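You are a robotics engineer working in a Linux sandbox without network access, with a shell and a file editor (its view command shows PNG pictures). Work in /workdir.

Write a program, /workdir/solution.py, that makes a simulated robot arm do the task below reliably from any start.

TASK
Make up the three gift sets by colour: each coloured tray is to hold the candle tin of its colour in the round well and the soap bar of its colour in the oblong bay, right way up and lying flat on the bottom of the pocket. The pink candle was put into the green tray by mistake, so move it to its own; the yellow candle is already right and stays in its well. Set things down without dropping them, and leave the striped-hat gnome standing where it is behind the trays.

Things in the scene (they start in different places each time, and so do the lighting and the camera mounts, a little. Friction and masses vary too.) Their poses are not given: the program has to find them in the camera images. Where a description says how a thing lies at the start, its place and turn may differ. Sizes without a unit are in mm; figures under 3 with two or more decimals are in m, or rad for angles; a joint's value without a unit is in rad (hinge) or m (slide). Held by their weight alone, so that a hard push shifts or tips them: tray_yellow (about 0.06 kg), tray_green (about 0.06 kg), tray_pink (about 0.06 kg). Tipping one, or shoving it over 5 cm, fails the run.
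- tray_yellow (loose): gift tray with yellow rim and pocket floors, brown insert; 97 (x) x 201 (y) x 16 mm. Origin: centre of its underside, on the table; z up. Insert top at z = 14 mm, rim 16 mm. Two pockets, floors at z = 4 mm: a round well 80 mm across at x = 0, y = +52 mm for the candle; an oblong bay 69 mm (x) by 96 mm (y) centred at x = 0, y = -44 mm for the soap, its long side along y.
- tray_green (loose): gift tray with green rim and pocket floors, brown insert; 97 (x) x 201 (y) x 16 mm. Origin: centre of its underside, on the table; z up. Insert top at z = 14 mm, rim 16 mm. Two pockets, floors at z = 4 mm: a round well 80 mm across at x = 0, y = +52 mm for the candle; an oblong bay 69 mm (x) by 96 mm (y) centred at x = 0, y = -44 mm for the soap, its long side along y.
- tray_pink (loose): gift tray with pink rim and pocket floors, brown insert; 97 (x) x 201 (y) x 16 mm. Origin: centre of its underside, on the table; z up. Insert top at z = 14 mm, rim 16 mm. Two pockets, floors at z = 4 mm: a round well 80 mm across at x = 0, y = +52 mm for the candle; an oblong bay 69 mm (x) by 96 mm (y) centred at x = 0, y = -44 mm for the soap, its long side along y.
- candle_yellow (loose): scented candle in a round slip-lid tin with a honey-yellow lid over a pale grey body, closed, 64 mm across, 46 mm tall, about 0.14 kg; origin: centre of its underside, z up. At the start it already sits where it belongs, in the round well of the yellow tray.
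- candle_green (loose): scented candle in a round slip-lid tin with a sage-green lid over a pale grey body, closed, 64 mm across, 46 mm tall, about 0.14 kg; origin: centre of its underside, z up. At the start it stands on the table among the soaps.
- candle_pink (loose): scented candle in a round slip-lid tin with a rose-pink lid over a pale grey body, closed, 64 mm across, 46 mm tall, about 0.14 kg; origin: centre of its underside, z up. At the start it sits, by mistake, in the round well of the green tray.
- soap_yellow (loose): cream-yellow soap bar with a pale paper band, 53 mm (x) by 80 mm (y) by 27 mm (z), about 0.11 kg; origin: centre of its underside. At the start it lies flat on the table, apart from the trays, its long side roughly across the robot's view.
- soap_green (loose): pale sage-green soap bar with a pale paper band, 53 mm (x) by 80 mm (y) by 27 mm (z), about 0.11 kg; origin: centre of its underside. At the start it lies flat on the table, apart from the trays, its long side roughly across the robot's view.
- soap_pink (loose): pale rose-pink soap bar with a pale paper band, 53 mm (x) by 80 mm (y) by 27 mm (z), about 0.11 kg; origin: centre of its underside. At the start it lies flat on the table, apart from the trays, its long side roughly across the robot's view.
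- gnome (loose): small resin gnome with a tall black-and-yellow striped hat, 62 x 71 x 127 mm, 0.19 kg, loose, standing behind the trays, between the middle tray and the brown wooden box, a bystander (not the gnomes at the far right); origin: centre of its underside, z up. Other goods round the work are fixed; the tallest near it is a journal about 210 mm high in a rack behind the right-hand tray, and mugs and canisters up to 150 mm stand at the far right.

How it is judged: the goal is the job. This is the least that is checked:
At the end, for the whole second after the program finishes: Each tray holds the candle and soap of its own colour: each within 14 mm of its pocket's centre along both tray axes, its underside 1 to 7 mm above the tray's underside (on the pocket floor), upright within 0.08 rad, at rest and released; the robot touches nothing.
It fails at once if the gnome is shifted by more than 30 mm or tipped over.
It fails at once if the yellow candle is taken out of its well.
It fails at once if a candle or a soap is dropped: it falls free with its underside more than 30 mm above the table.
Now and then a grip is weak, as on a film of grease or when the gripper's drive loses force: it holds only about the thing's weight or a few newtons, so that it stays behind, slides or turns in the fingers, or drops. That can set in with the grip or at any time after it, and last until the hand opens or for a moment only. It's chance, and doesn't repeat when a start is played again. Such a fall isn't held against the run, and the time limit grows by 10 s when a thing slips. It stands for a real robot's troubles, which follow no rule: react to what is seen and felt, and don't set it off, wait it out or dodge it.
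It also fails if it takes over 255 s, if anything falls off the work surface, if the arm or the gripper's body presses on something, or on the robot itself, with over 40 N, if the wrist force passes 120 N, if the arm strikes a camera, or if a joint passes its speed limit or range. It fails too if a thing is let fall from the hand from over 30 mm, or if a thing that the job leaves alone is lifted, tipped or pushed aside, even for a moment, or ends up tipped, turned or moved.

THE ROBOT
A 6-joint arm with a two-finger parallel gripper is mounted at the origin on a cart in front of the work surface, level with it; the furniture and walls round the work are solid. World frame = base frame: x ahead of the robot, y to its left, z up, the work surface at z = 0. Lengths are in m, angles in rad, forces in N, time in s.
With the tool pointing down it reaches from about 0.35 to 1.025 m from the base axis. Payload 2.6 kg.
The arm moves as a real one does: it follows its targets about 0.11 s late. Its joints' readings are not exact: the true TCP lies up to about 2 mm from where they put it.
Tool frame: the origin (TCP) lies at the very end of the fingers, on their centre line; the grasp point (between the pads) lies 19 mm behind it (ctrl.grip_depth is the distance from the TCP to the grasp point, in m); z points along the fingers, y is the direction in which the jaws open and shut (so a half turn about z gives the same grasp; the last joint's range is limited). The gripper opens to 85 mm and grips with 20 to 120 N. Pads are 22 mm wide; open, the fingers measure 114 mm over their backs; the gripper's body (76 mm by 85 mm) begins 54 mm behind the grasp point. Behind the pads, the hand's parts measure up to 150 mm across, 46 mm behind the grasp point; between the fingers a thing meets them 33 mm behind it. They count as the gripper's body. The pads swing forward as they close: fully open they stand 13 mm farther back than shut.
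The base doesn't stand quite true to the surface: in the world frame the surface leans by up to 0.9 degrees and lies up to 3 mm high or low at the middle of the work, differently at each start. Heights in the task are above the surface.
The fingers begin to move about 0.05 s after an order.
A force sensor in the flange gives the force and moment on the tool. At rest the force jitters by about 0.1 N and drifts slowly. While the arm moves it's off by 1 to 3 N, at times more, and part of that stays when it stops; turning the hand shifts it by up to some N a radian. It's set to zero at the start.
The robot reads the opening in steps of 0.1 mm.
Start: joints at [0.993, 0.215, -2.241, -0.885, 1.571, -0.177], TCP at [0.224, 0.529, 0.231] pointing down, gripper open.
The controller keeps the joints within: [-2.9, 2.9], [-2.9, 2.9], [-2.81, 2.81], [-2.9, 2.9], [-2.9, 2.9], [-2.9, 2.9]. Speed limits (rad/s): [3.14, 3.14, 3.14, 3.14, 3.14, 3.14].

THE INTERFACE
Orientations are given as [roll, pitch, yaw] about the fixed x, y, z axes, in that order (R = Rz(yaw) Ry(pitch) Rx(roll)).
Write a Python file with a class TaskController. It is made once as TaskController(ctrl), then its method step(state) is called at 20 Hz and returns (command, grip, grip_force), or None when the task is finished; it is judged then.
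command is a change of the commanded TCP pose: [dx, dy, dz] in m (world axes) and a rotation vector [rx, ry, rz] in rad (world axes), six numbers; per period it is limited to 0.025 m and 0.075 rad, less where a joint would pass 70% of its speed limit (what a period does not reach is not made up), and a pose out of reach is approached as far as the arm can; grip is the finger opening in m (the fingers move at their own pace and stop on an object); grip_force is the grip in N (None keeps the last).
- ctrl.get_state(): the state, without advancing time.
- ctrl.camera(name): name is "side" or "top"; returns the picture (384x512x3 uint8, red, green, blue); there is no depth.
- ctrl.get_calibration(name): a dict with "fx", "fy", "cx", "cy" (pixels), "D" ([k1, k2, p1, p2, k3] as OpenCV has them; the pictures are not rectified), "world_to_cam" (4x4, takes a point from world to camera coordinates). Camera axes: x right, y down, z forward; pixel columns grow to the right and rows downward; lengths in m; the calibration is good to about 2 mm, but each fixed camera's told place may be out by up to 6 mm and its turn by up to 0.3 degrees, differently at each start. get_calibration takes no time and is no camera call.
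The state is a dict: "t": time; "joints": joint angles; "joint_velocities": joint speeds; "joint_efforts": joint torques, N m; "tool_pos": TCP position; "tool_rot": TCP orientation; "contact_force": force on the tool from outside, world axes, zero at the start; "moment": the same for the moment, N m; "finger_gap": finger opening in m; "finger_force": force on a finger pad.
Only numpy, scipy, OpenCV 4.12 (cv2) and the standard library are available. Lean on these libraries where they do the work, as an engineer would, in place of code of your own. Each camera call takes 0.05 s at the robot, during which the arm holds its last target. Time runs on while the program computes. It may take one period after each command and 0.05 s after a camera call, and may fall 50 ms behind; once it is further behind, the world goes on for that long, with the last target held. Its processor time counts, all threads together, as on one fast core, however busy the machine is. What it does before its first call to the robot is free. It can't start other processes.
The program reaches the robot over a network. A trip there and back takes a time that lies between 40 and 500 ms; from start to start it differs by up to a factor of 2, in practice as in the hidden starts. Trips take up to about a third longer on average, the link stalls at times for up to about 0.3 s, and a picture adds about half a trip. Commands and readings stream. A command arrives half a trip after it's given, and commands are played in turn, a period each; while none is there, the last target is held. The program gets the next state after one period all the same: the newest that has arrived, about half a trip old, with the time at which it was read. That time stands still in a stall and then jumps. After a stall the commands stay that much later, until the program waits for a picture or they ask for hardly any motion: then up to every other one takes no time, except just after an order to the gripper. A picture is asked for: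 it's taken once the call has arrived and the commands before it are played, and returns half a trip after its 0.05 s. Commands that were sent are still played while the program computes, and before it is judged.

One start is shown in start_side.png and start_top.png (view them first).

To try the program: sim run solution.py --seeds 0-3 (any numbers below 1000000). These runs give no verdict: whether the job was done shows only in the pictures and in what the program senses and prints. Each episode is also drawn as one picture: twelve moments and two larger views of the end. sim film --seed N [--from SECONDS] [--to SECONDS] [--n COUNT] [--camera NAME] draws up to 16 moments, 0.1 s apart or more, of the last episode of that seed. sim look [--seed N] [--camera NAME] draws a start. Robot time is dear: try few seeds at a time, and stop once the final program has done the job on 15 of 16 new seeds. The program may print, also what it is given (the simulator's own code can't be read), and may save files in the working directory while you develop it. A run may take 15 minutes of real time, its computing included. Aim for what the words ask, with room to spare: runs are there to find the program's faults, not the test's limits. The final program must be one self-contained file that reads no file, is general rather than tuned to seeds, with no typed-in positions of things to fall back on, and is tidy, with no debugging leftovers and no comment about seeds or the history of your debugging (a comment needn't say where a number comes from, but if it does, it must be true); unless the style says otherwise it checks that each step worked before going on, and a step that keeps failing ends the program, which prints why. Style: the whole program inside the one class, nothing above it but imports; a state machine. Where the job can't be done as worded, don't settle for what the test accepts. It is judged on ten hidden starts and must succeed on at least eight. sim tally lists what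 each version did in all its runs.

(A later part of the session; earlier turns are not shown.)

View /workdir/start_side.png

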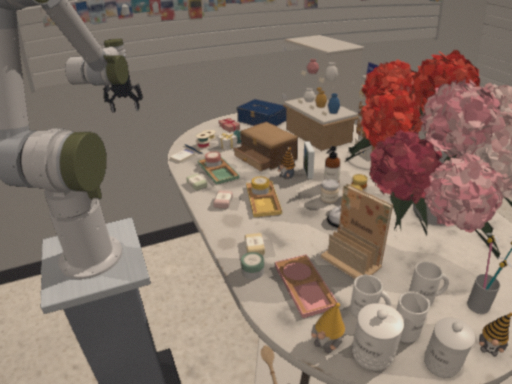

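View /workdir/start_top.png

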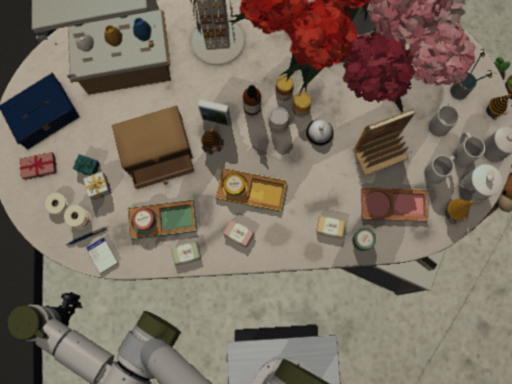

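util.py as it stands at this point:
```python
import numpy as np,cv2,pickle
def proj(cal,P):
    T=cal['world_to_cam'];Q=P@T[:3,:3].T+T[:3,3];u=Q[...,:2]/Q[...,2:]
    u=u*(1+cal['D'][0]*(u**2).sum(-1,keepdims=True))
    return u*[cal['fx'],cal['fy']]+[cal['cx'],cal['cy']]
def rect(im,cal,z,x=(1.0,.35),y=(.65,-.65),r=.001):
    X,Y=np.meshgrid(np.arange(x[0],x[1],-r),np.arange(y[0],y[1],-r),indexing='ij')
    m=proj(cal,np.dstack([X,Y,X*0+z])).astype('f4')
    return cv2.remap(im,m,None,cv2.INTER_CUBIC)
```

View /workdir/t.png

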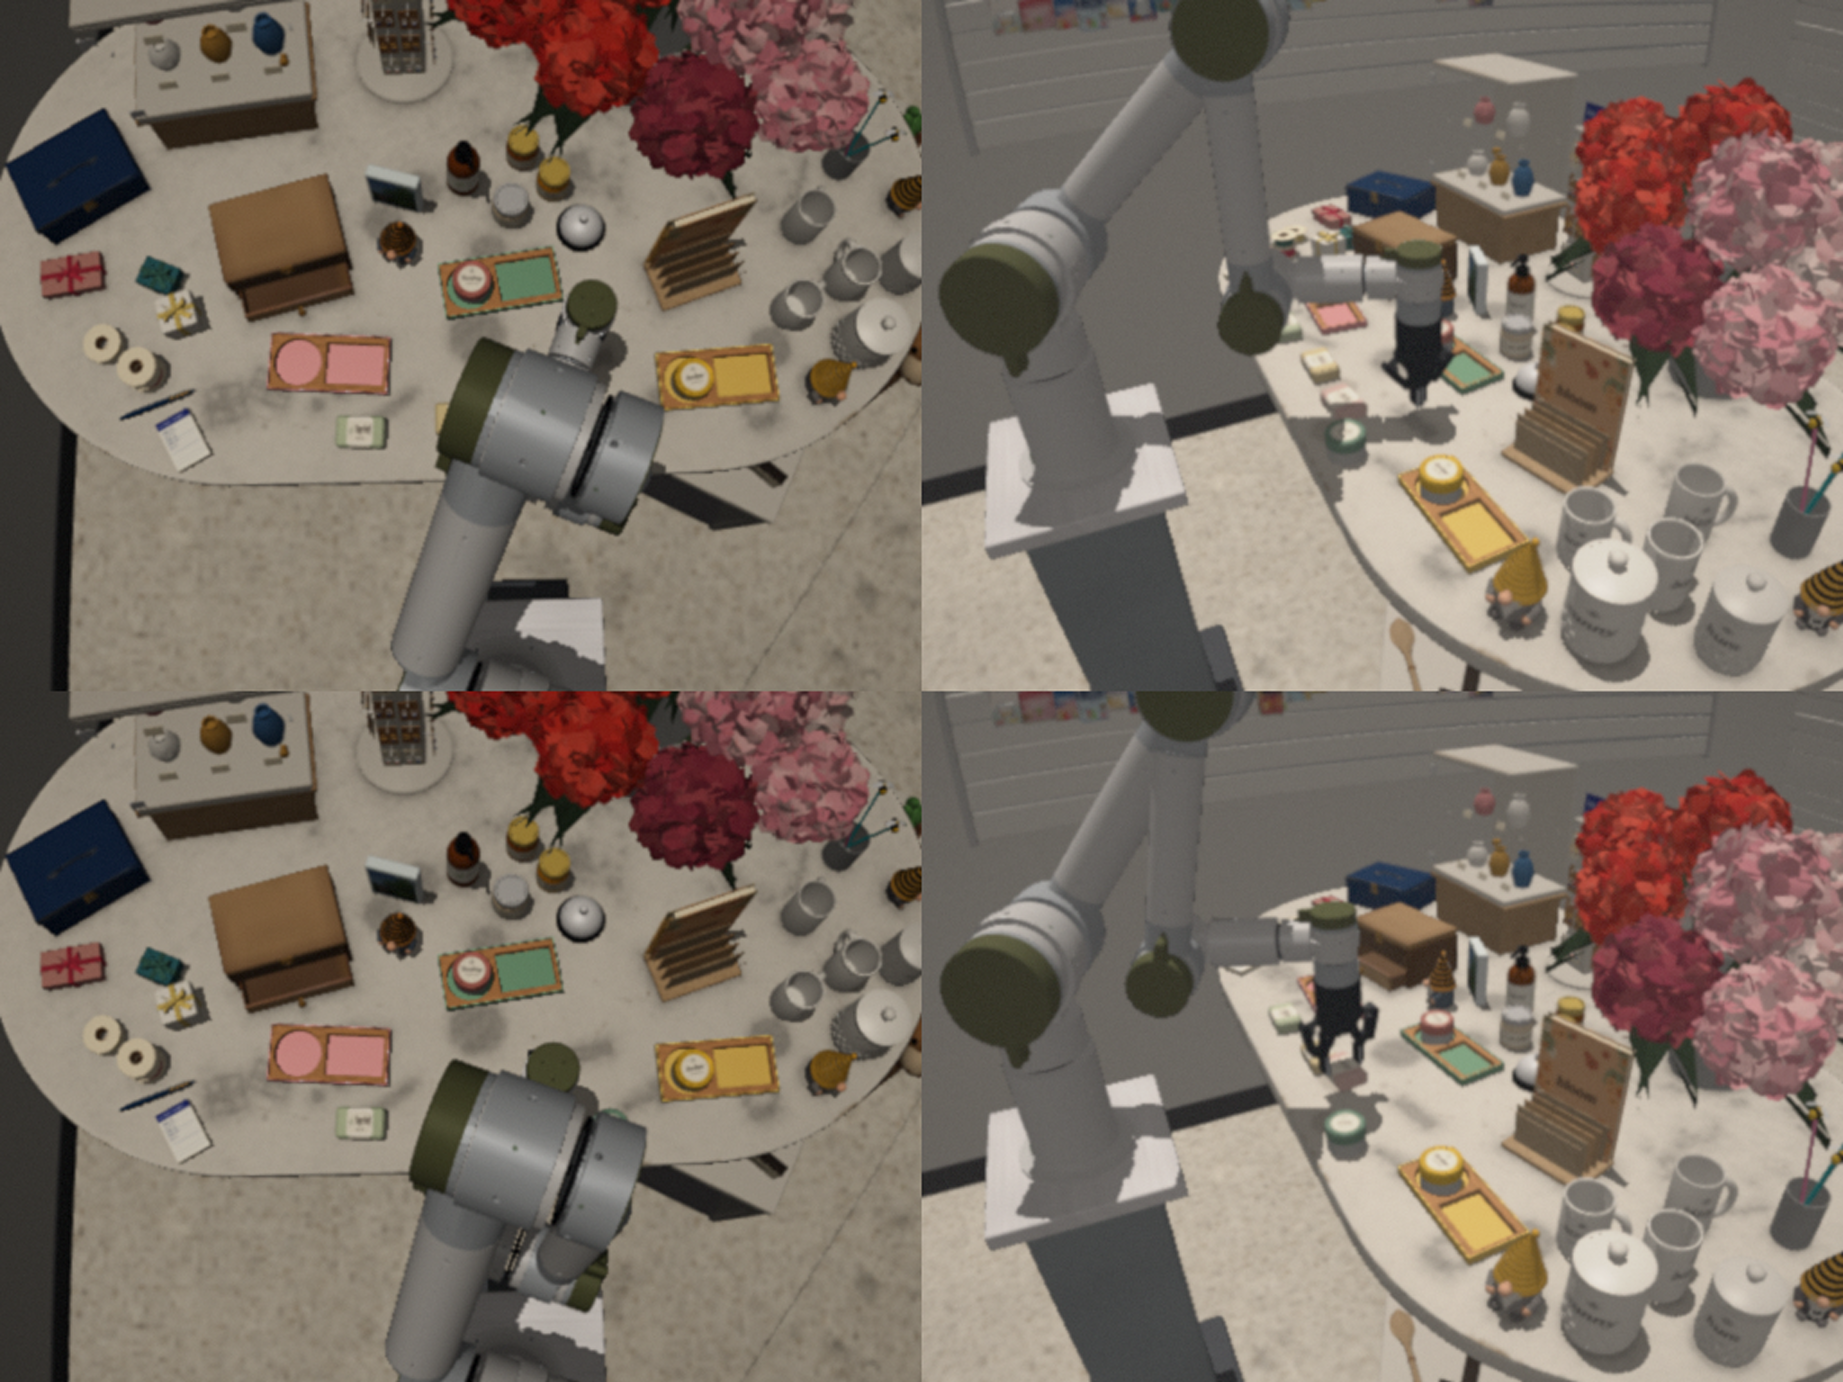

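```bash
cd /workdir; time (for s in $(seq 25 100); do f=$(sim look --seed $s --camera top | sed 's/picture: //'); mv $f looks/top_$s.png; done); cat > pcal.py <<'E'
from util import *
d=pickle.load(open('data/0.pk','rb'));cal=d['cal']['top'];ref=d['top'][0]
K=np.array([[cal['fx'],0,cal['cx']],[0,cal['fy'],cal['cy']],[0,0,1]]);T=np.linalg.inv(cal['world_to_cam'])
sift=cv2.SIFT_create(contrastThreshold=.015)
def feat(im):
    g=cv2.createCLAHE(2,(4,4)).apply(cv2.cvtColor(im,cv2.COLOR_RGB2GRAY));k,de=sift.detectAndCompute(g,None);return np.array([p.pt for p in k]),de
p0,d0=feat(ref)
u=cv2.undistortPoints(p0[:,None],K,cal['D'])[:,0];r=np.c_[u,np.ones(len(u))]@T[:3,:3].T;P=T[:3,3]+r*((.04-T[2,3])/r[:,2:])
ok=(P[:,0]>.36)&(P[:,0]<.98);P=P[ok];d0=d0[ok]
out={0:(ref,cal)}
for s in range(1,101):
    im=cv2.imread('looks/top_%d.png'%s)[...,::-1].copy();p,de=feat(im)
    m=[a for a,b in cv2.BFMatcher().knnMatch(d0,de,2) if a.distance<.8*b.distance]
    A=P[[a.queryIdx for a in m]];B=p[[a.trainIdx for a in m]]
    H,inl=cv2.findHomography(A[:,:2],cv2.undistortPoints(B[:,None],K,cal['D'],P=K),cv2.RANSAC,2.5);inl=inl[:,0]>0
    rv=cv2.Rodrigues(cal['world_to_cam'][:3,:3])[0];tv=cal['world_to_cam'][:3,3:].copy()
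    _,rv,tv=cv2.solvePnP(A[inl],B[inl],K,cal['D'],rv,tv,True)
    W=np.eye(4);W[:3,:3]=cv2.Rodrigues(rv)[0];W[:3,3]=tv[:,0]
    out[s]=(im,dict(cal,world_to_cam=W))
    if s<12 or inl.sum()<20: print(s,inl.sum(),np.linalg.inv(W)[:3,3].round(3))
pickle.dump(out,open('looks.pk','wb'))
a=np.array([rect(im,c,0.0) for im,c in out.values()]).astype(float)
a/=np.median(a,axis=(1,2),keepdims=True)
cv2.imwrite('t.png',np.clip(np.vstack([a.mean(0),np.percentile(a,2,axis=0)])[...,::-1]*200,0,255).astype('u1'))
E
python3 pcal.py
```

View /workdir/t.png

```text
1 306 [0.204 0.017 1.526]
2 313 [0.18  0.015 1.545]
3 354 [0.187 0.018 1.54 ]
4 236 [0.195 0.016 1.522]
5 202 [0.174 0.008 1.549]
6 214 [ 1.610e-01 -1.000e-03  1.539e+00]
7 254 [0.22  0.031 1.524]
8 265 [0.198 0.02  1.545]
9 223 [ 0.174 -0.005  1.544]
10 266 [0.187 0.021 1.554]
11 244 [0.199 0.009 1.525]

real	6m41.760s
user	0m4.160s
sys	0m1.233s
```

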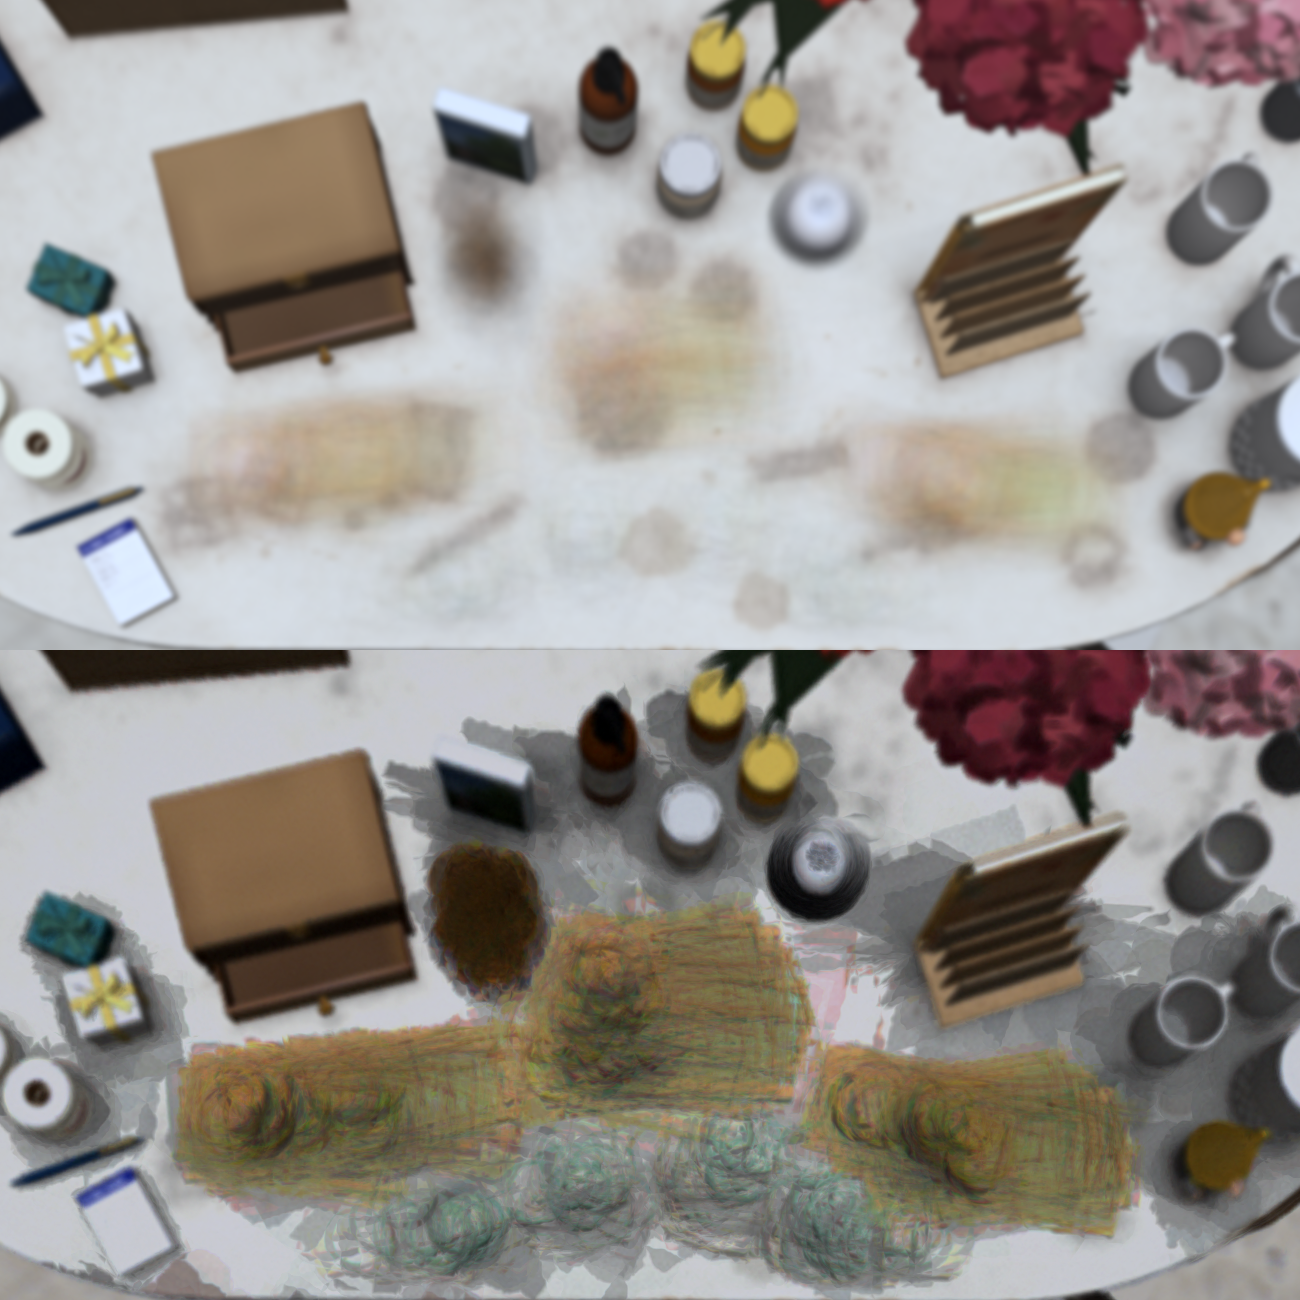

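```bash
cd /workdir; cat > vis.py <<'E'
import cv2
import numpy as np
from scipy.optimize import least_squares, linear_sum_assignment
from scipy.special import expit

class V:
    CELL = 0.002
    AREA = ((0.32, 0.86), (-0.54, 0.54))
    # (y, half x, half y, corner radius) in mm
    TOP = {"tray": 0.014, "soap": 0.026, "candle": 0.046}
    EDGES = {"tray": [(0, 48.5, 100.5, 1), (52, 40, 40, 40), (-44, 34.5, 48, 1)],
             "soap": [(0, 26, 39.5, 5), (0, 26, 21, 0)],
             "candle": [(0, 32, 32, 32), (0, 22, 22, 22)]}
    FACES = {"tray": [("wall", (0, 48.5, 100.5, 1), (0, 5, 10, 16), False),
                      ("rim", (0, 48.5, 100.5, 1), (16,), False),
                      ("insert", (0, 46.5, 98.5, 1), (15,), False),
                      ("well wall", (52, 40, 40, 40), (14,), False),
                      ("well", (52, 40, 40, 40), (4, 14), True),
                      ("bay wall", (-44, 34.5, 48, 1), (14,), False),
                      ("bay", (-44, 34.5, 48, 1), (4, 14), True)],
             "soap": [("wall", (0, 26.5, 40, 5), (3, 10, 17, 24), False),
                      ("bevel", (0, 26.5, 40, 5), (24,), False),
                      ("ends", (0, 23.5, 37, 3), (27,), False),
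                      ("band", (0, 25.5, 21, 0), (26,), False),
                      ("print", (0, 7, 12, 3), (27,), False)],
             "candle": [("wall", (0, 31, 31, 31), (0, 10, 20, 30), False),
                        ("skirt", (0, 32, 32, 32), (30, 36, 43), False),
                        ("lid", (0, 30, 30, 30), (45,), False),
                        ("label", (0, 22, 22, 22), (46,), False),
                        ("print", (0, 11, 11, 11), (46,), False)]}
    def __init__(self, cal):
        self.cal = cal
        self.K = np.array([[cal["fx"], 0, cal["cx"]], [0, cal["fy"], cal["cy"]], [0, 0, 1]])
        cam_to_world = np.linalg.inv(cal["world_to_cam"])
        self.eye = cam_to_world[:3, 3]
        pixels = np.dstack(np.meshgrid(np.arange(512.), np.arange(384.)))
        flat = cv2.undistortPoints(pixels.reshape(-1, 1, 2), self.K, cal["D"])[:, 0]
        rays = np.c_[flat, np.ones(len(flat))] @ cam_to_world[:3, :3].T
        self.rays = (rays[:, :2] / -rays[:, 2:]).reshape(384, 512, 2)
        self.grid = np.dstack(np.meshgrid(*(np.arange(*span, self.CELL) for span in self.AREA), indexing="ij"))
        self.maps={}
        for kind,z in self.TOP.items():
            pts=np.dstack([self.grid,np.full(self.grid.shape[:2],z)]).reshape(-1,3)
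            W=cal["world_to_cam"]
            self.maps[kind]=cv2.projectPoints(pts,cv2.Rodrigues(W[:3,:3])[0],W[:3,3],self.K,cal["D"])[0].reshape(self.grid.shape).astype("f4")
        self.templates={k:self._templates(k) for k in self.TOP}
    def _surface(self,xy): return 0.
    @staticmethod
    def _local(xy, pose):
        c, s = np.cos(pose[2]), np.sin(pose[2])
        return (xy - pose[:2]) @ np.array([[c, -s], [s, c]])
    @staticmethod
    def _distance(local, shape):
        y, half_x, half_y, radius = np.array(shape) / 1000
        u = np.abs(local[..., 0]) - half_x + radius
        v = np.abs(local[..., 1] - y) - half_y + radius
        return np.hypot(np.maximum(u, 0), np.maximum(v, 0)) + np.minimum(np.maximum(u, v), 0) - radius
    @staticmethod
    def _edge_field(image, floor):
        gx, gy = (np.atleast_3d(cv2.Sobel(image, cv2.CV_32F, *d, scale=1 / 8)) for d in ((1, 0), (0, 1)))
        field = np.dstack([(gx * gx - gy * gy).sum(2), 2 * (gx * gy).sum(2)])
        return field / ((gx * gx + gy * gy).sum(2, keepdims=True) + floor ** 2)
    def _templates(self, kind):
        half = int(np.hypot(*self.EDGES[kind][0][1:3]) / 1000 / self.CELL) + 3
        span = np.arange(-half, half + 1) * self.CELL
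        xy = np.dstack(np.meshgrid(span, span, indexing="ij"))
        out = []
        for yaw in np.radians({"tray": range(-60, 61, 4), "soap": range(-90, 90, 7), "candle": [0]}[kind]):
            local = self._local(xy, [0, 0, yaw])
            picture = np.dstack([expit(self._distance(local, e) / 0.001) for e in self.EDGES[kind]])
            field = self._edge_field(picture.astype("f4"), 0.2)
            out.append((yaw, field / np.linalg.norm(field, axis=2).sum()))
        return out
    def _set_picture(self, picture):
        picture = picture.astype("f4")
        flat = cv2.remap(picture, self.maps["tray"], None, cv2.INTER_LINEAR)
        self.picture = picture / np.median(flat[25:150], axis=(0, 1))
        r, g, b = cv2.split(self.picture)
        self.tones = np.dstack([(r + g + b) / 6, r - g, (r + g) / 2 - b])
    def _candidates(self, kind, count):
        flat = cv2.remap(self.tones, self.maps[kind], None, cv2.INTER_CUBIC)
        field = self._edge_field(flat, 0.015)
        yaws, templates = zip(*self.templates[kind])
        scores = np.array([cv2.filter2D(field, -1, t[..., 0])[..., 0] + cv2.filter2D(field, -1, t[..., 1])[..., 1] for t in templates])
        best = scores.max(0)
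        out = []
        for _ in range(count):
            i, j = np.unravel_index(best.argmax(), best.shape)
            out.append((np.r_[self.grid[i, j], yaws[scores[:, i, j].argmax()]], best[i, j]))
            best[np.linalg.norm(self.grid - self.grid[i, j], axis=2) < 0.03] = -1
        return out
    def _cover(self, kind, pose, rays, base):
        origin = self._local(self.eye[:2], pose)
        along = self._local(rays, [0, 0, pose[2]])
        cover = np.ones((len(rays), len(self.FACES[kind]) + 1))
        for k, (_, shape, heights, sunk) in enumerate(self.FACES[kind], 1):
            d = [self._distance(origin + along * (self.eye[2] - base - z / 1000), shape) for z in heights]
            cover[:, k] = expit(-(np.max(d, 0) if sunk else np.min(d, 0)) / 0.0013)
            cover[:, :k] *= 1 - cover[:, k:k + 1]
        return cover
    def _fit(self, kind, pose, base=0., hidden=()):
        near = self._distance(self._local(self.eye[:2] + self.rays * (self.eye[2] - base - self.TOP[kind]), pose), self.EDGES[kind][0]) < 0.009
        rays, tones = self.rays[near], self.tones[near]
        weight = np.ones(len(rays))
        for k,p,b in hidden:
            weight *= self._cover(k,p,rays,b)[:,0] > 0.95
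        free = 2 if kind == "candle" else 3
        def residual(x, w):
            cover = self._cover(kind, np.r_[x, pose[free:]], rays, base)
            A = cover * w[:, None]
            colours = np.linalg.solve(A.T @ A + 1e-3*np.eye(A.shape[1]), A.T @ (tones * w[:, None]))
            return tones - cover @ colours, colours
        x = pose[:free]; w = weight
        for _ in range(3):
            x = least_squares(lambda x: (residual(x, w)[0] * w[:, None]).ravel(), x, x_scale=[.002, .002, .04][:free], max_nfev=4).x
            r, colours = residual(x, w)
            e = np.linalg.norm(r, axis=1)
            w = weight / np.sqrt(1 + (e / (2.5 * np.median(e[weight>0]))) ** 2)
        self.dbg=(near,tones-r)
        return np.r_[x, pose[free:]], dict(zip(["around"] + [f[0] for f in self.FACES[kind]], colours)), np.sqrt((e[weight>0]**2).mean()/tones[weight>0].var(0).sum())
E
cat > t1.py <<'E'
from vis import *
import pickle,time
np.set_printoptions(precision=3,suppress=True,linewidth=200)
L=pickle.load(open('looks.pk','rb'));out={}
for s,(im,cal) in L.items():
    v=V(cal);t=time.time();v._set_picture(im)
    c={k:v._candidates(k,n) for k,n in(('tray',5),('soap',8),('candle',8))};out[s]=c
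    print(s,'%.2f'%(time.time()-t),*[np.array([x[1] for x in c[k]]).round(2) for k in c])
pickle.dump(out,open('cand.pk','wb'))
E
python3 t1.py
```

```text
0 3.81 [0.91 0.85 0.83 0.42 0.39] [0.74 0.68 0.65 0.51 0.51 0.49 0.48 0.46] [0.91 0.9  0.89 0.64 0.52 0.49 0.41 0.4 ]
1 3.77 [0.89 0.87 0.86 0.39 0.38] [0.79 0.74 0.65 0.56 0.52 0.48 0.48 0.46] [0.93 0.89 0.89 0.62 0.51 0.5  0.43 0.42]
2 3.85 [0.87 0.87 0.82 0.4  0.35] [0.77 0.7  0.69 0.54 0.54 0.49 0.47 0.46] [0.93 0.92 0.89 0.7  0.5  0.46 0.45 0.42]
3 3.59 [0.87 0.85 0.83 0.4  0.36] [0.75 0.68 0.65 0.52 0.51 0.48 0.48 0.47] [0.89 0.88 0.86 0.65 0.49 0.44 0.41 0.41]
4 3.86 [0.9  0.89 0.88 0.4  0.35] [0.71 0.66 0.66 0.56 0.52 0.51 0.48 0.47] [0.92 0.88 0.86 0.76 0.49 0.46 0.45 0.44]
5 3.74 [0.86 0.84 0.83 0.41 0.38] [0.77 0.71 0.7  0.55 0.55 0.49 0.47 0.46] [0.93 0.89 0.88 0.8  0.5  0.5  0.5  0.46]
6 3.72 [0.86 0.86 0.83 0.4  0.39] [0.73 0.6  0.59 0.53 0.53 0.53 0.46 0.46] [0.92 0.89 0.84 0.66 0.5  0.5  0.46 0.44]
7 3.62 [0.91 0.84 0.84 0.38 0.35] [0.77 0.69 0.66 0.54 0.52 0.46 0.46 0.46] [0.91 0.89 0.89 0.75 0.54 0.46 0.43 0.42]
8 3.79 [0.91 0.91 0.88 0.41 0.4 ] [0.73 0.72 0.7  0.55 0.54 0.53 0.5  0.48] [0.92 0.88 0.88 0.83 0.48 0.46 0.46 0.46]
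9 3.83 [0.88 0.85 0.84 0.4  0.33] [0.74 0.68 0.68 0.54 0.52 0.51 0.48 0.48] [0.92 0.87 0.85 0.72 0.6  0.51 0.46 0.44]
10 3.79 [0.85 0.84 0.82 0.37 0.35] [0.74 0.7  0.65 0.53 0.52 0.47 0.46 0.46] [0.92 0.9  0.89 0.65 0.49 0.45 0.42 0.4 ]
11 3.88 [0.89 0.85 0.79 0.42 0.36] [0.73 0.7  0.67 0.53 0.52 0.49 0.49 0.47] [0.95 0.9  0.9  0.62 0.5  0.42 0.41 0.41]
12 3.77 [0.9  0.89 0.86 0.4  0.36] [0.75 0.7  0.66 0.55 0.54 0.51 0.48 0.47] [0.93 0.89 0.88 0.71 0.56 0.5  0.45 0.44]
13 3.79 [0.89 0.82 0.81 0.38 0.37] [0.76 0.7  0.65 0.54 0.5  0.47 0.47 0.46] [0.9  0.88 0.87 0.62 0.47 0.47 0.43 0.41]
14 4.04 [0.89 0.86 0.78 0.39 0.33] [0.75 0.71 0.67 0.54 0.5  0.49 0.48 0.47] [0.92 0.9  0.9  0.66 0.47 0.46 0.42 0.41]
15 3.96 [0.87 0.87 0.85 0.39 0.36] [0.71 0.68 0.61 0.54 0.53 0.46 0.46 0.45] [0.93 0.86 0.84 0.69 0.51 0.48 0.45 0.42]
16 3.98 [0.88 0.87 0.85 0.42 0.4 ] [0.76 0.69 0.66 0.55 0.55 0.49 0.46 0.46] [0.92 0.89 0.88 0.73 0.52 0.49 0.45 0.43]
17 3.53 [0.86 0.86 0.85 0.41 0.37] [0.74 0.69 0.68 0.55 0.52 0.47 0.46 0.46] [0.93 0.89 0.86 0.68 0.53 0.49 0.43 0.43]
18 3.54 [0.87 0.85 0.84 0.4  0.37] [0.75 0.71 0.66 0.54 0.54 0.5  0.48 0.46] [0.91 0.9  0.87 0.67 0.49 0.47 0.41 0.4 ]
19 3.09 [0.9  0.86 0.84 0.37 0.36] [0.77 0.71 0.69 0.55 0.53 0.47 0.46 0.46] [0.92 0.91 0.88 0.68 0.49 0.46 0.45 0.43]
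20 3.35 [0.82 0.81 0.74 0.37 0.36] [0.74 0.67 0.64 0.5  0.49 0.46 0.45 0.44] [0.93 0.87 0.86 0.46 0.42 0.41 0.38 0.37]
21 3.38 [0.85 0.83 0.83 0.38 0.36] [0.75 0.67 0.67 0.52 0.52 0.46 0.46 0.45] [0.93 0.89 0.89 0.7  0.51 0.44 0.41 0.4 ]
22 2.52 [0.89 0.86 0.84 0.4  0.38] [0.72 0.7  0.7  0.54 0.52 0.5  0.5  0.47] [0.92 0.88 0.88 0.82 0.5  0.48 0.48 0.47]
23 3.04 [0.87 0.87 0.79 0.4  0.39] [0.77 0.72 0.66 0.54 0.53 0.52 0.52 0.49] [0.94 0.91 0.88 0.57 0.52 0.49 0.47 0.46]
24 2.88 [0.9  0.89 0.85 0.4  0.35] [0.62 0.56 0.55 0.5  0.5  0.47 0.47 0.47] [0.92 0.88 0.85 0.61 0.49 0.45 0.45 0.43]
25 3.36 [0.86 0.79 0.72 0.41 0.35] [0.81 0.75 0.62 0.55 0.52 0.5  0.49 0.48] [0.93 0.9  0.9  0.54 0.5  0.49 0.47 0.45]
26 2.84 [0.87 0.85 0.84 0.39 0.38] [0.77 0.74 0.72 0.56 0.55 0.49 0.47 0.45] [0.94 0.89 0.89 0.69 0.48 0.47 0.46 0.45]
27 3.10 [0.89 0.88 0.85 0.39 0.38] [0.76 0.73 0.7  0.55 0.52 0.49 0.47 0.46] [0.94 0.89 0.86 0.69 0.51 0.48 0.48 0.43]
28 3.86 [0.89 0.85 0.85 0.4  0.4 ] [0.74 0.69 0.68 0.53 0.5  0.49 0.49 0.48] [0.92 0.9  0.88 0.66 0.53 0.48 0.43 0.42]
29 3.22 [0.9  0.88 0.86 0.38 0.34] [0.77 0.76 0.66 0.56 0.51 0.48 0.47 0.46] [0.92 0.89 0.88 0.66 0.5  0.5  0.45 0.44]
30 2.89 [0.85 0.85 0.75 0.39 0.35] [0.73 0.66 0.63 0.55 0.51 0.47 0.47 0.47] [0.93 0.92 0.88 0.67 0.48 0.47 0.43 0.39]
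31 2.50 [0.89 0.86 0.86 0.4  0.33] [0.77 0.69 0.68 0.53 0.53 0.47 0.47 0.47] [0.93 0.89 0.88 0.71 0.64 0.48 0.44 0.42]
32 2.83 [0.89 0.88 0.86 0.41 0.4 ] [0.68 0.53 0.53 0.53 0.48 0.48 0.47 0.47] [0.92 0.89 0.85 0.59 0.5  0.45 0.42 0.41]
33 2.51 [0.88 0.88 0.87 0.4  0.39] [0.69 0.65 0.56 0.53 0.51 0.5  0.48 0.47] [0.92 0.88 0.87 0.6  0.47 0.45 0.39 0.39]
34 2.98 [0.89 0.85 0.84 0.37 0.35] [0.72 0.69 0.66 0.54 0.54 0.46 0.44 0.44] [0.91 0.89 0.88 0.75 0.48 0.46 0.46 0.46]
35 3.37 [0.87 0.87 0.81 0.37 0.33] [0.76 0.72 0.71 0.55 0.52 0.47 0.45 0.45] [0.92 0.9  0.86 0.73 0.47 0.46 0.46 0.44]
36 2.66 [0.9  0.89 0.87 0.4  0.38] [0.75 0.67 0.66 0.53 0.53 0.48 0.47 0.46] [0.91 0.89 0.88 0.75 0.51 0.49 0.46 0.45]
37 3.20 [0.89 0.87 0.85 0.39 0.33] [0.75 0.7  0.68 0.53 0.52 0.5  0.49 0.47] [0.93 0.89 0.88 0.76 0.47 0.47 0.44 0.42]
38 3.48 [0.92 0.89 0.88 0.4  0.36] [0.77 0.7  0.7  0.54 0.53 0.48 0.47 0.47] [0.92 0.9  0.87 0.77 0.47 0.46 0.46 0.45]
39 3.49 [0.91 0.9  0.85 0.4  0.39] [0.79 0.72 0.7  0.54 0.53 0.51 0.48 0.47] [0.92 0.9  0.88 0.8  0.53 0.5  0.46 0.44]
40 2.49 [0.85 0.84 0.8  0.4  0.37] [0.77 0.72 0.71 0.55 0.54 0.48 0.48 0.46] [0.94 0.88 0.88 0.69 0.5  0.5  0.46 0.45]
41 2.46 [0.85 0.85 0.83 0.4  0.37] [0.75 0.69 0.68 0.5  0.49 0.48 0.46 0.45] [0.88 0.88 0.86 0.63 0.52 0.43 0.43 0.4 ]
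42 2.54 [0.85 0.83 0.82 0.38 0.36] [0.77 0.65 0.65 0.55 0.54 0.53 0.48 0.47] [0.92 0.88 0.87 0.69 0.58 0.5  0.48 0.44]
43 2.75 [0.9  0.87 0.87 0.41 0.4 ] [0.78 0.72 0.71 0.55 0.51 0.51 0.49 0.46] [0.92 0.89 0.88 0.8  0.5  0.48 0.47 0.46]
44 2.34 [0.89 0.89 0.81 0.39 0.32] [0.73 0.7  0.69 0.51 0.51 0.49 0.49 0.48] [0.92 0.9  0.89 0.68 0.56 0.44 0.44 0.41]
45 2.30 [0.86 0.82 0.79 0.41 0.35] [0.76 0.69 0.61 0.55 0.53 0.5  0.47 0.47] [0.92 0.92 0.89 0.56 0.45 0.43 0.4  0.4 ]
46 2.36 [0.9  0.87 0.86 0.41 0.36] [0.78 0.74 0.67 0.54 0.52 0.49 0.47 0.47] [0.93 0.89 0.88 0.79 0.5  0.49 0.47 0.45]
47 2.27 [0.89 0.87 0.86 0.4  0.37] [0.75 0.69 0.69 0.54 0.53 0.48 0.47 0.46] [0.91 0.89 0.89 0.67 0.49 0.49 0.42 0.42]
48 2.49 [0.89 0.88 0.87 0.39 0.38] [0.75 0.7  0.66 0.57 0.53 0.5  0.48 0.47] [0.94 0.88 0.88 0.7  0.62 0.49 0.47 0.45]
49 3.29 [0.89 0.84 0.83 0.37 0.34] [0.76 0.74 0.73 0.54 0.51 0.49 0.47 0.46] [0.92 0.9  0.87 0.68 0.5  0.48 0.46 0.46]
50 2.91 [0.88 0.87 0.8  0.4  0.35] [0.71 0.7  0.64 0.53 0.53 0.5  0.48 0.48] [0.94 0.91 0.9  0.68 0.47 0.43 0.42 0.41]
51 3.57 [0.87 0.87 0.85 0.39 0.35] [0.76 0.73 0.7  0.54 0.52 0.51 0.5  0.48] [0.92 0.9  0.89 0.82 0.5  0.49 0.49 0.48]
52 2.84 [0.88 0.85 0.79 0.39 0.37] [0.76 0.71 0.67 0.54 0.53 0.53 0.51 0.5 ] [0.95 0.89 0.88 0.6  0.53 0.49 0.45 0.45]
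53 2.96 [0.88 0.88 0.83 0.4  0.34] [0.74 0.68 0.66 0.56 0.52 0.47 0.46 0.46] [0.91 0.9  0.88 0.63 0.52 0.45 0.41 0.41]
54 2.87 [0.92 0.86 0.86 0.38 0.38] [0.76 0.69 0.66 0.53 0.5  0.47 0.47 0.46] [0.91 0.87 0.86 0.73 0.5  0.49 0.45 0.41]
55 3.43 [0.89 0.89 0.83 0.39 0.35] [0.77 0.7  0.66 0.53 0.51 0.49 0.48 0.46] [0.92 0.88 0.86 0.7  0.54 0.46 0.45 0.44]
56 2.81 [0.88 0.82 0.82 0.4  0.38] [0.76 0.71 0.62 0.52 0.52 0.5  0.47 0.46] [0.94 0.9  0.9  0.63 0.57 0.45 0.41 0.4 ]
57 3.05 [0.92 0.9  0.88 0.38 0.37] [0.77 0.74 0.71 0.55 0.53 0.5  0.49 0.47] [0.93 0.89 0.88 0.72 0.48 0.47 0.44 0.44]
58 3.02 [0.88 0.84 0.83 0.37 0.35] [0.77 0.72 0.65 0.54 0.5  0.46 0.45 0.45] [0.91 0.89 0.86 0.64 0.43 0.42 0.42 0.39]
59 2.49 [0.89 0.87 0.84 0.37 0.37] [0.74 0.72 0.67 0.54 0.52 0.46 0.46 0.46] [0.92 0.88 0.87 0.75 0.47 0.46 0.46 0.42]
60 2.66 [0.87 0.85 0.78 0.37 0.36] [0.74 0.7  0.64 0.53 0.51 0.46 0.45 0.45] [0.93 0.91 0.88 0.71 0.48 0.45 0.43 0.42]
61 2.52 [0.9  0.88 0.88 0.4  0.33] [0.76 0.69 0.69 0.55 0.54 0.49 0.49 0.47] [0.94 0.88 0.87 0.72 0.53 0.45 0.44 0.43]
62 2.29 [0.91 0.89 0.88 0.4  0.36] [0.71 0.68 0.66 0.56 0.55 0.51 0.47 0.47] [0.94 0.89 0.88 0.74 0.48 0.48 0.47 0.46]
63 2.46 [0.9  0.89 0.86 0.39 0.36] [0.74 0.73 0.67 0.53 0.53 0.47 0.46 0.46] [0.93 0.88 0.88 0.65 0.49 0.46 0.45 0.43]
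64 2.72 [0.91 0.91 0.89 0.4  0.38] [0.71 0.65 0.58 0.55 0.54 0.52 0.5  0.48] [0.93 0.87 0.86 0.69 0.51 0.47 0.47 0.44]
65 3.54 [0.88 0.85 0.78 0.38 0.32] [0.73 0.69 0.68 0.53 0.49 0.48 0.45 0.45] [0.92 0.9  0.89 0.63 0.49 0.46 0.41 0.4 ]
66 3.30 [0.89 0.88 0.86 0.4  0.35] [0.75 0.73 0.69 0.54 0.52 0.47 0.46 0.45] [0.93 0.87 0.87 0.78 0.5  0.49 0.49 0.47]
67 3.51 [0.89 0.86 0.82 0.39 0.35] [0.76 0.71 0.69 0.56 0.54 0.47 0.47 0.46] [0.93 0.91 0.88 0.77 0.5  0.5  0.48 0.48]
68 3.55 [0.87 0.84 0.82 0.4  0.31] [0.77 0.74 0.66 0.55 0.53 0.49 0.49 0.47] [0.9  0.9  0.89 0.58 0.5  0.45 0.41 0.41]
69 3.30 [0.87 0.84 0.81 0.38 0.37] [0.77 0.73 0.71 0.54 0.53 0.46 0.45 0.45] [0.92 0.88 0.87 0.68 0.46 0.46 0.45 0.43]
70 3.79 [0.87 0.86 0.74 0.36 0.36] [0.72 0.72 0.59 0.56 0.51 0.49 0.48 0.48] [0.9  0.9  0.8  0.7  0.49 0.46 0.43 0.39]
71 3.70 [0.84 0.84 0.81 0.37 0.32] [0.7  0.7  0.66 0.51 0.5  0.46 0.46 0.45] [0.9  0.87 0.86 0.64 0.48 0.48 0.43 0.42]
72 3.66 [0.86 0.82 0.82 0.36 0.35] [0.75 0.74 0.64 0.53 0.52 0.48 0.46 0.45] [0.91 0.89 0.88 0.63 0.46 0.46 0.43 0.4 ]
73 2.84 [0.9  0.87 0.84 0.41 0.34] [0.75 0.7  0.68 0.54 0.54 0.48 0.48 0.47] [0.94 0.91 0.88 0.68 0.52 0.47 0.44 0.44]
74 2.43 [0.88 0.84 0.77 0.37 0.36] [0.75 0.73 0.69 0.51 0.51 0.49 0.47 0.47] [0.92 0.9  0.88 0.63 0.46 0.43 0.41 0.41]
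75 2.36 [0.88 0.84 0.84 0.39 0.37] [0.74 0.71 0.7  0.52 0.51 0.51 0.49 0.47] [0.93 0.89 0.88 0.68 0.58 0.55 0.44 0.44]
76 2.42 [0.87 0.84 0.83 0.4  0.33] [0.79 0.74 0.68 0.55 0.54 0.53 0.5  0.48] [0.94 0.9  0.87 0.52 0.51 0.48 0.45 0.39]
77 3.52 [0.88 0.84 0.82 0.36 0.34] [0.75 0.74 0.72 0.55 0.54 0.47 0.47 0.46] [0.94 0.92 0.89 0.61 0.49 0.47 0.46 0.44]
78 3.43 [0.89 0.88 0.87 0.4  0.37] [0.67 0.6  0.55 0.54 0.5  0.49 0.48 0.46] [0.93 0.89 0.88 0.7  0.49 0.48 0.41 0.41]
79 3.53 [0.87 0.87 0.85 0.36 0.34] [0.76 0.7  0.68 0.54 0.54 0.49 0.47 0.45] [0.9  0.87 0.86 0.64 0.46 0.44 0.42 0.41]
80 3.29 [0.88 0.87 0.84 0.39 0.36] [0.77 0.72 0.7  0.54 0.54 0.5  0.48 0.46] [0.93 0.89 0.88 0.7  0.52 0.47 0.47 0.45]
81 3.37 [0.86 0.85 0.8  0.39 0.35] [0.74 0.69 0.65 0.53 0.52 0.47 0.47 0.46] [0.9  0.88 0.87 0.67 0.49 0.46 0.42 0.41]
82 3.64 [0.9  0.88 0.87 0.4  0.34] [0.67 0.65 0.58 0.54 0.53 0.52 0.48 0.46] [0.93 0.89 0.86 0.66 0.51 0.5  0.45 0.43]
83 3.82 [0.91 0.89 0.88 0.42 0.38] [0.73 0.66 0.65 0.56 0.53 0.49 0.46 0.46] [0.92 0.9  0.86 0.72 0.51 0.46 0.46 0.41]
84 3.15 [0.89 0.87 0.85 0.37 0.37] [0.78 0.7  0.69 0.55 0.54 0.48 0.45 0.45] [0.93 0.91 0.89 0.73 0.5  0.45 0.45 0.42]
85 3.14 [0.9  0.85 0.81 0.38 0.35] [0.75 0.71 0.68 0.54 0.52 0.47 0.45 0.44] [0.92 0.89 0.87 0.64 0.5  0.46 0.45 0.44]
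86 3.17 [0.87 0.87 0.77 0.38 0.36] [0.71 0.63 0.6  0.53 0.5  0.47 0.47 0.46] [0.92 0.89 0.87 0.54 0.47 0.43 0.38 0.38]
87 3.59 [0.84 0.84 0.8  0.4  0.33] [0.76 0.73 0.66 0.54 0.53 0.5  0.49 0.47] [0.95 0.92 0.88 0.61 0.55 0.54 0.42 0.39]
88 3.40 [0.89 0.86 0.83 0.4  0.35] [0.7  0.69 0.64 0.57 0.52 0.48 0.47 0.46] [0.92 0.89 0.88 0.6  0.53 0.49 0.4  0.4 ]
89 3.63 [0.91 0.87 0.83 0.39 0.37] [0.77 0.73 0.72 0.54 0.53 0.47 0.46 0.46] [0.93 0.9  0.89 0.7  0.51 0.51 0.46 0.46]
90 3.79 [0.85 0.85 0.72 0.37 0.34] [0.7  0.66 0.55 0.55 0.51 0.47 0.47 0.46] [0.93 0.92 0.89 0.7  0.53 0.45 0.41 0.4 ]
91 3.73 [0.89 0.89 0.87 0.39 0.37] [0.77 0.74 0.7  0.56 0.53 0.53 0.46 0.46] [0.93 0.9  0.89 0.76 0.47 0.46 0.45 0.44]
92 3.29 [0.87 0.84 0.83 0.38 0.36] [0.74 0.71 0.7  0.55 0.54 0.49 0.48 0.46] [0.95 0.88 0.87 0.72 0.51 0.49 0.46 0.44]
93 3.46 [0.87 0.86 0.83 0.38 0.35] [0.74 0.67 0.66 0.55 0.52 0.47 0.46 0.45] [0.93 0.89 0.86 0.75 0.47 0.44 0.44 0.42]
94 3.61 [0.86 0.79 0.72 0.37 0.31] [0.79 0.75 0.74 0.56 0.48 0.48 0.47 0.46] [0.92 0.91 0.82 0.75 0.55 0.48 0.48 0.46]
95 3.82 [0.9  0.88 0.87 0.4  0.4 ] [0.69 0.54 0.53 0.52 0.51 0.48 0.47 0.46] [0.92 0.88 0.86 0.58 0.49 0.47 0.44 0.4 ]
96 3.29 [0.87 0.85 0.81 0.4  0.33] [0.76 0.7  0.63 0.51 0.48 0.47 0.47 0.47] [0.9  0.89 0.87 0.63 0.51 0.44 0.43 0.41]
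97 3.86 [0.86 0.85 0.73 0.4  0.36] [0.74 0.72 0.64 0.54 0.53 0.49 0.47 0.46] [0.93 0.92 0.89 0.57 0.5  0.47 0.43 0.41]
98 3.88 [0.9  0.89 0.85 0.39 0.36] [0.75 0.68 0.66 0.54 0.54 0.47 0.47 0.46] [0.92 0.89 0.87 0.76 0.49 0.47 0.45 0.43]
99 3.63 [0.88 0.88 0.87 0.39 0.35] [0.76 0.72 0.72 0.53 0.5  0.48 0.47 0.47] [0.92 0.88 0.86 0.79 0.51 0.49 0.47 0.46]
100 3.14 [0.89 0.85 0.81 0.38 0.34] [0.75 0.67 0.66 0.55 0.53 0.48 0.45 0.45] [0.92 0.88 0.87 0.72 0.49 0.48 0.46 0.44]
```

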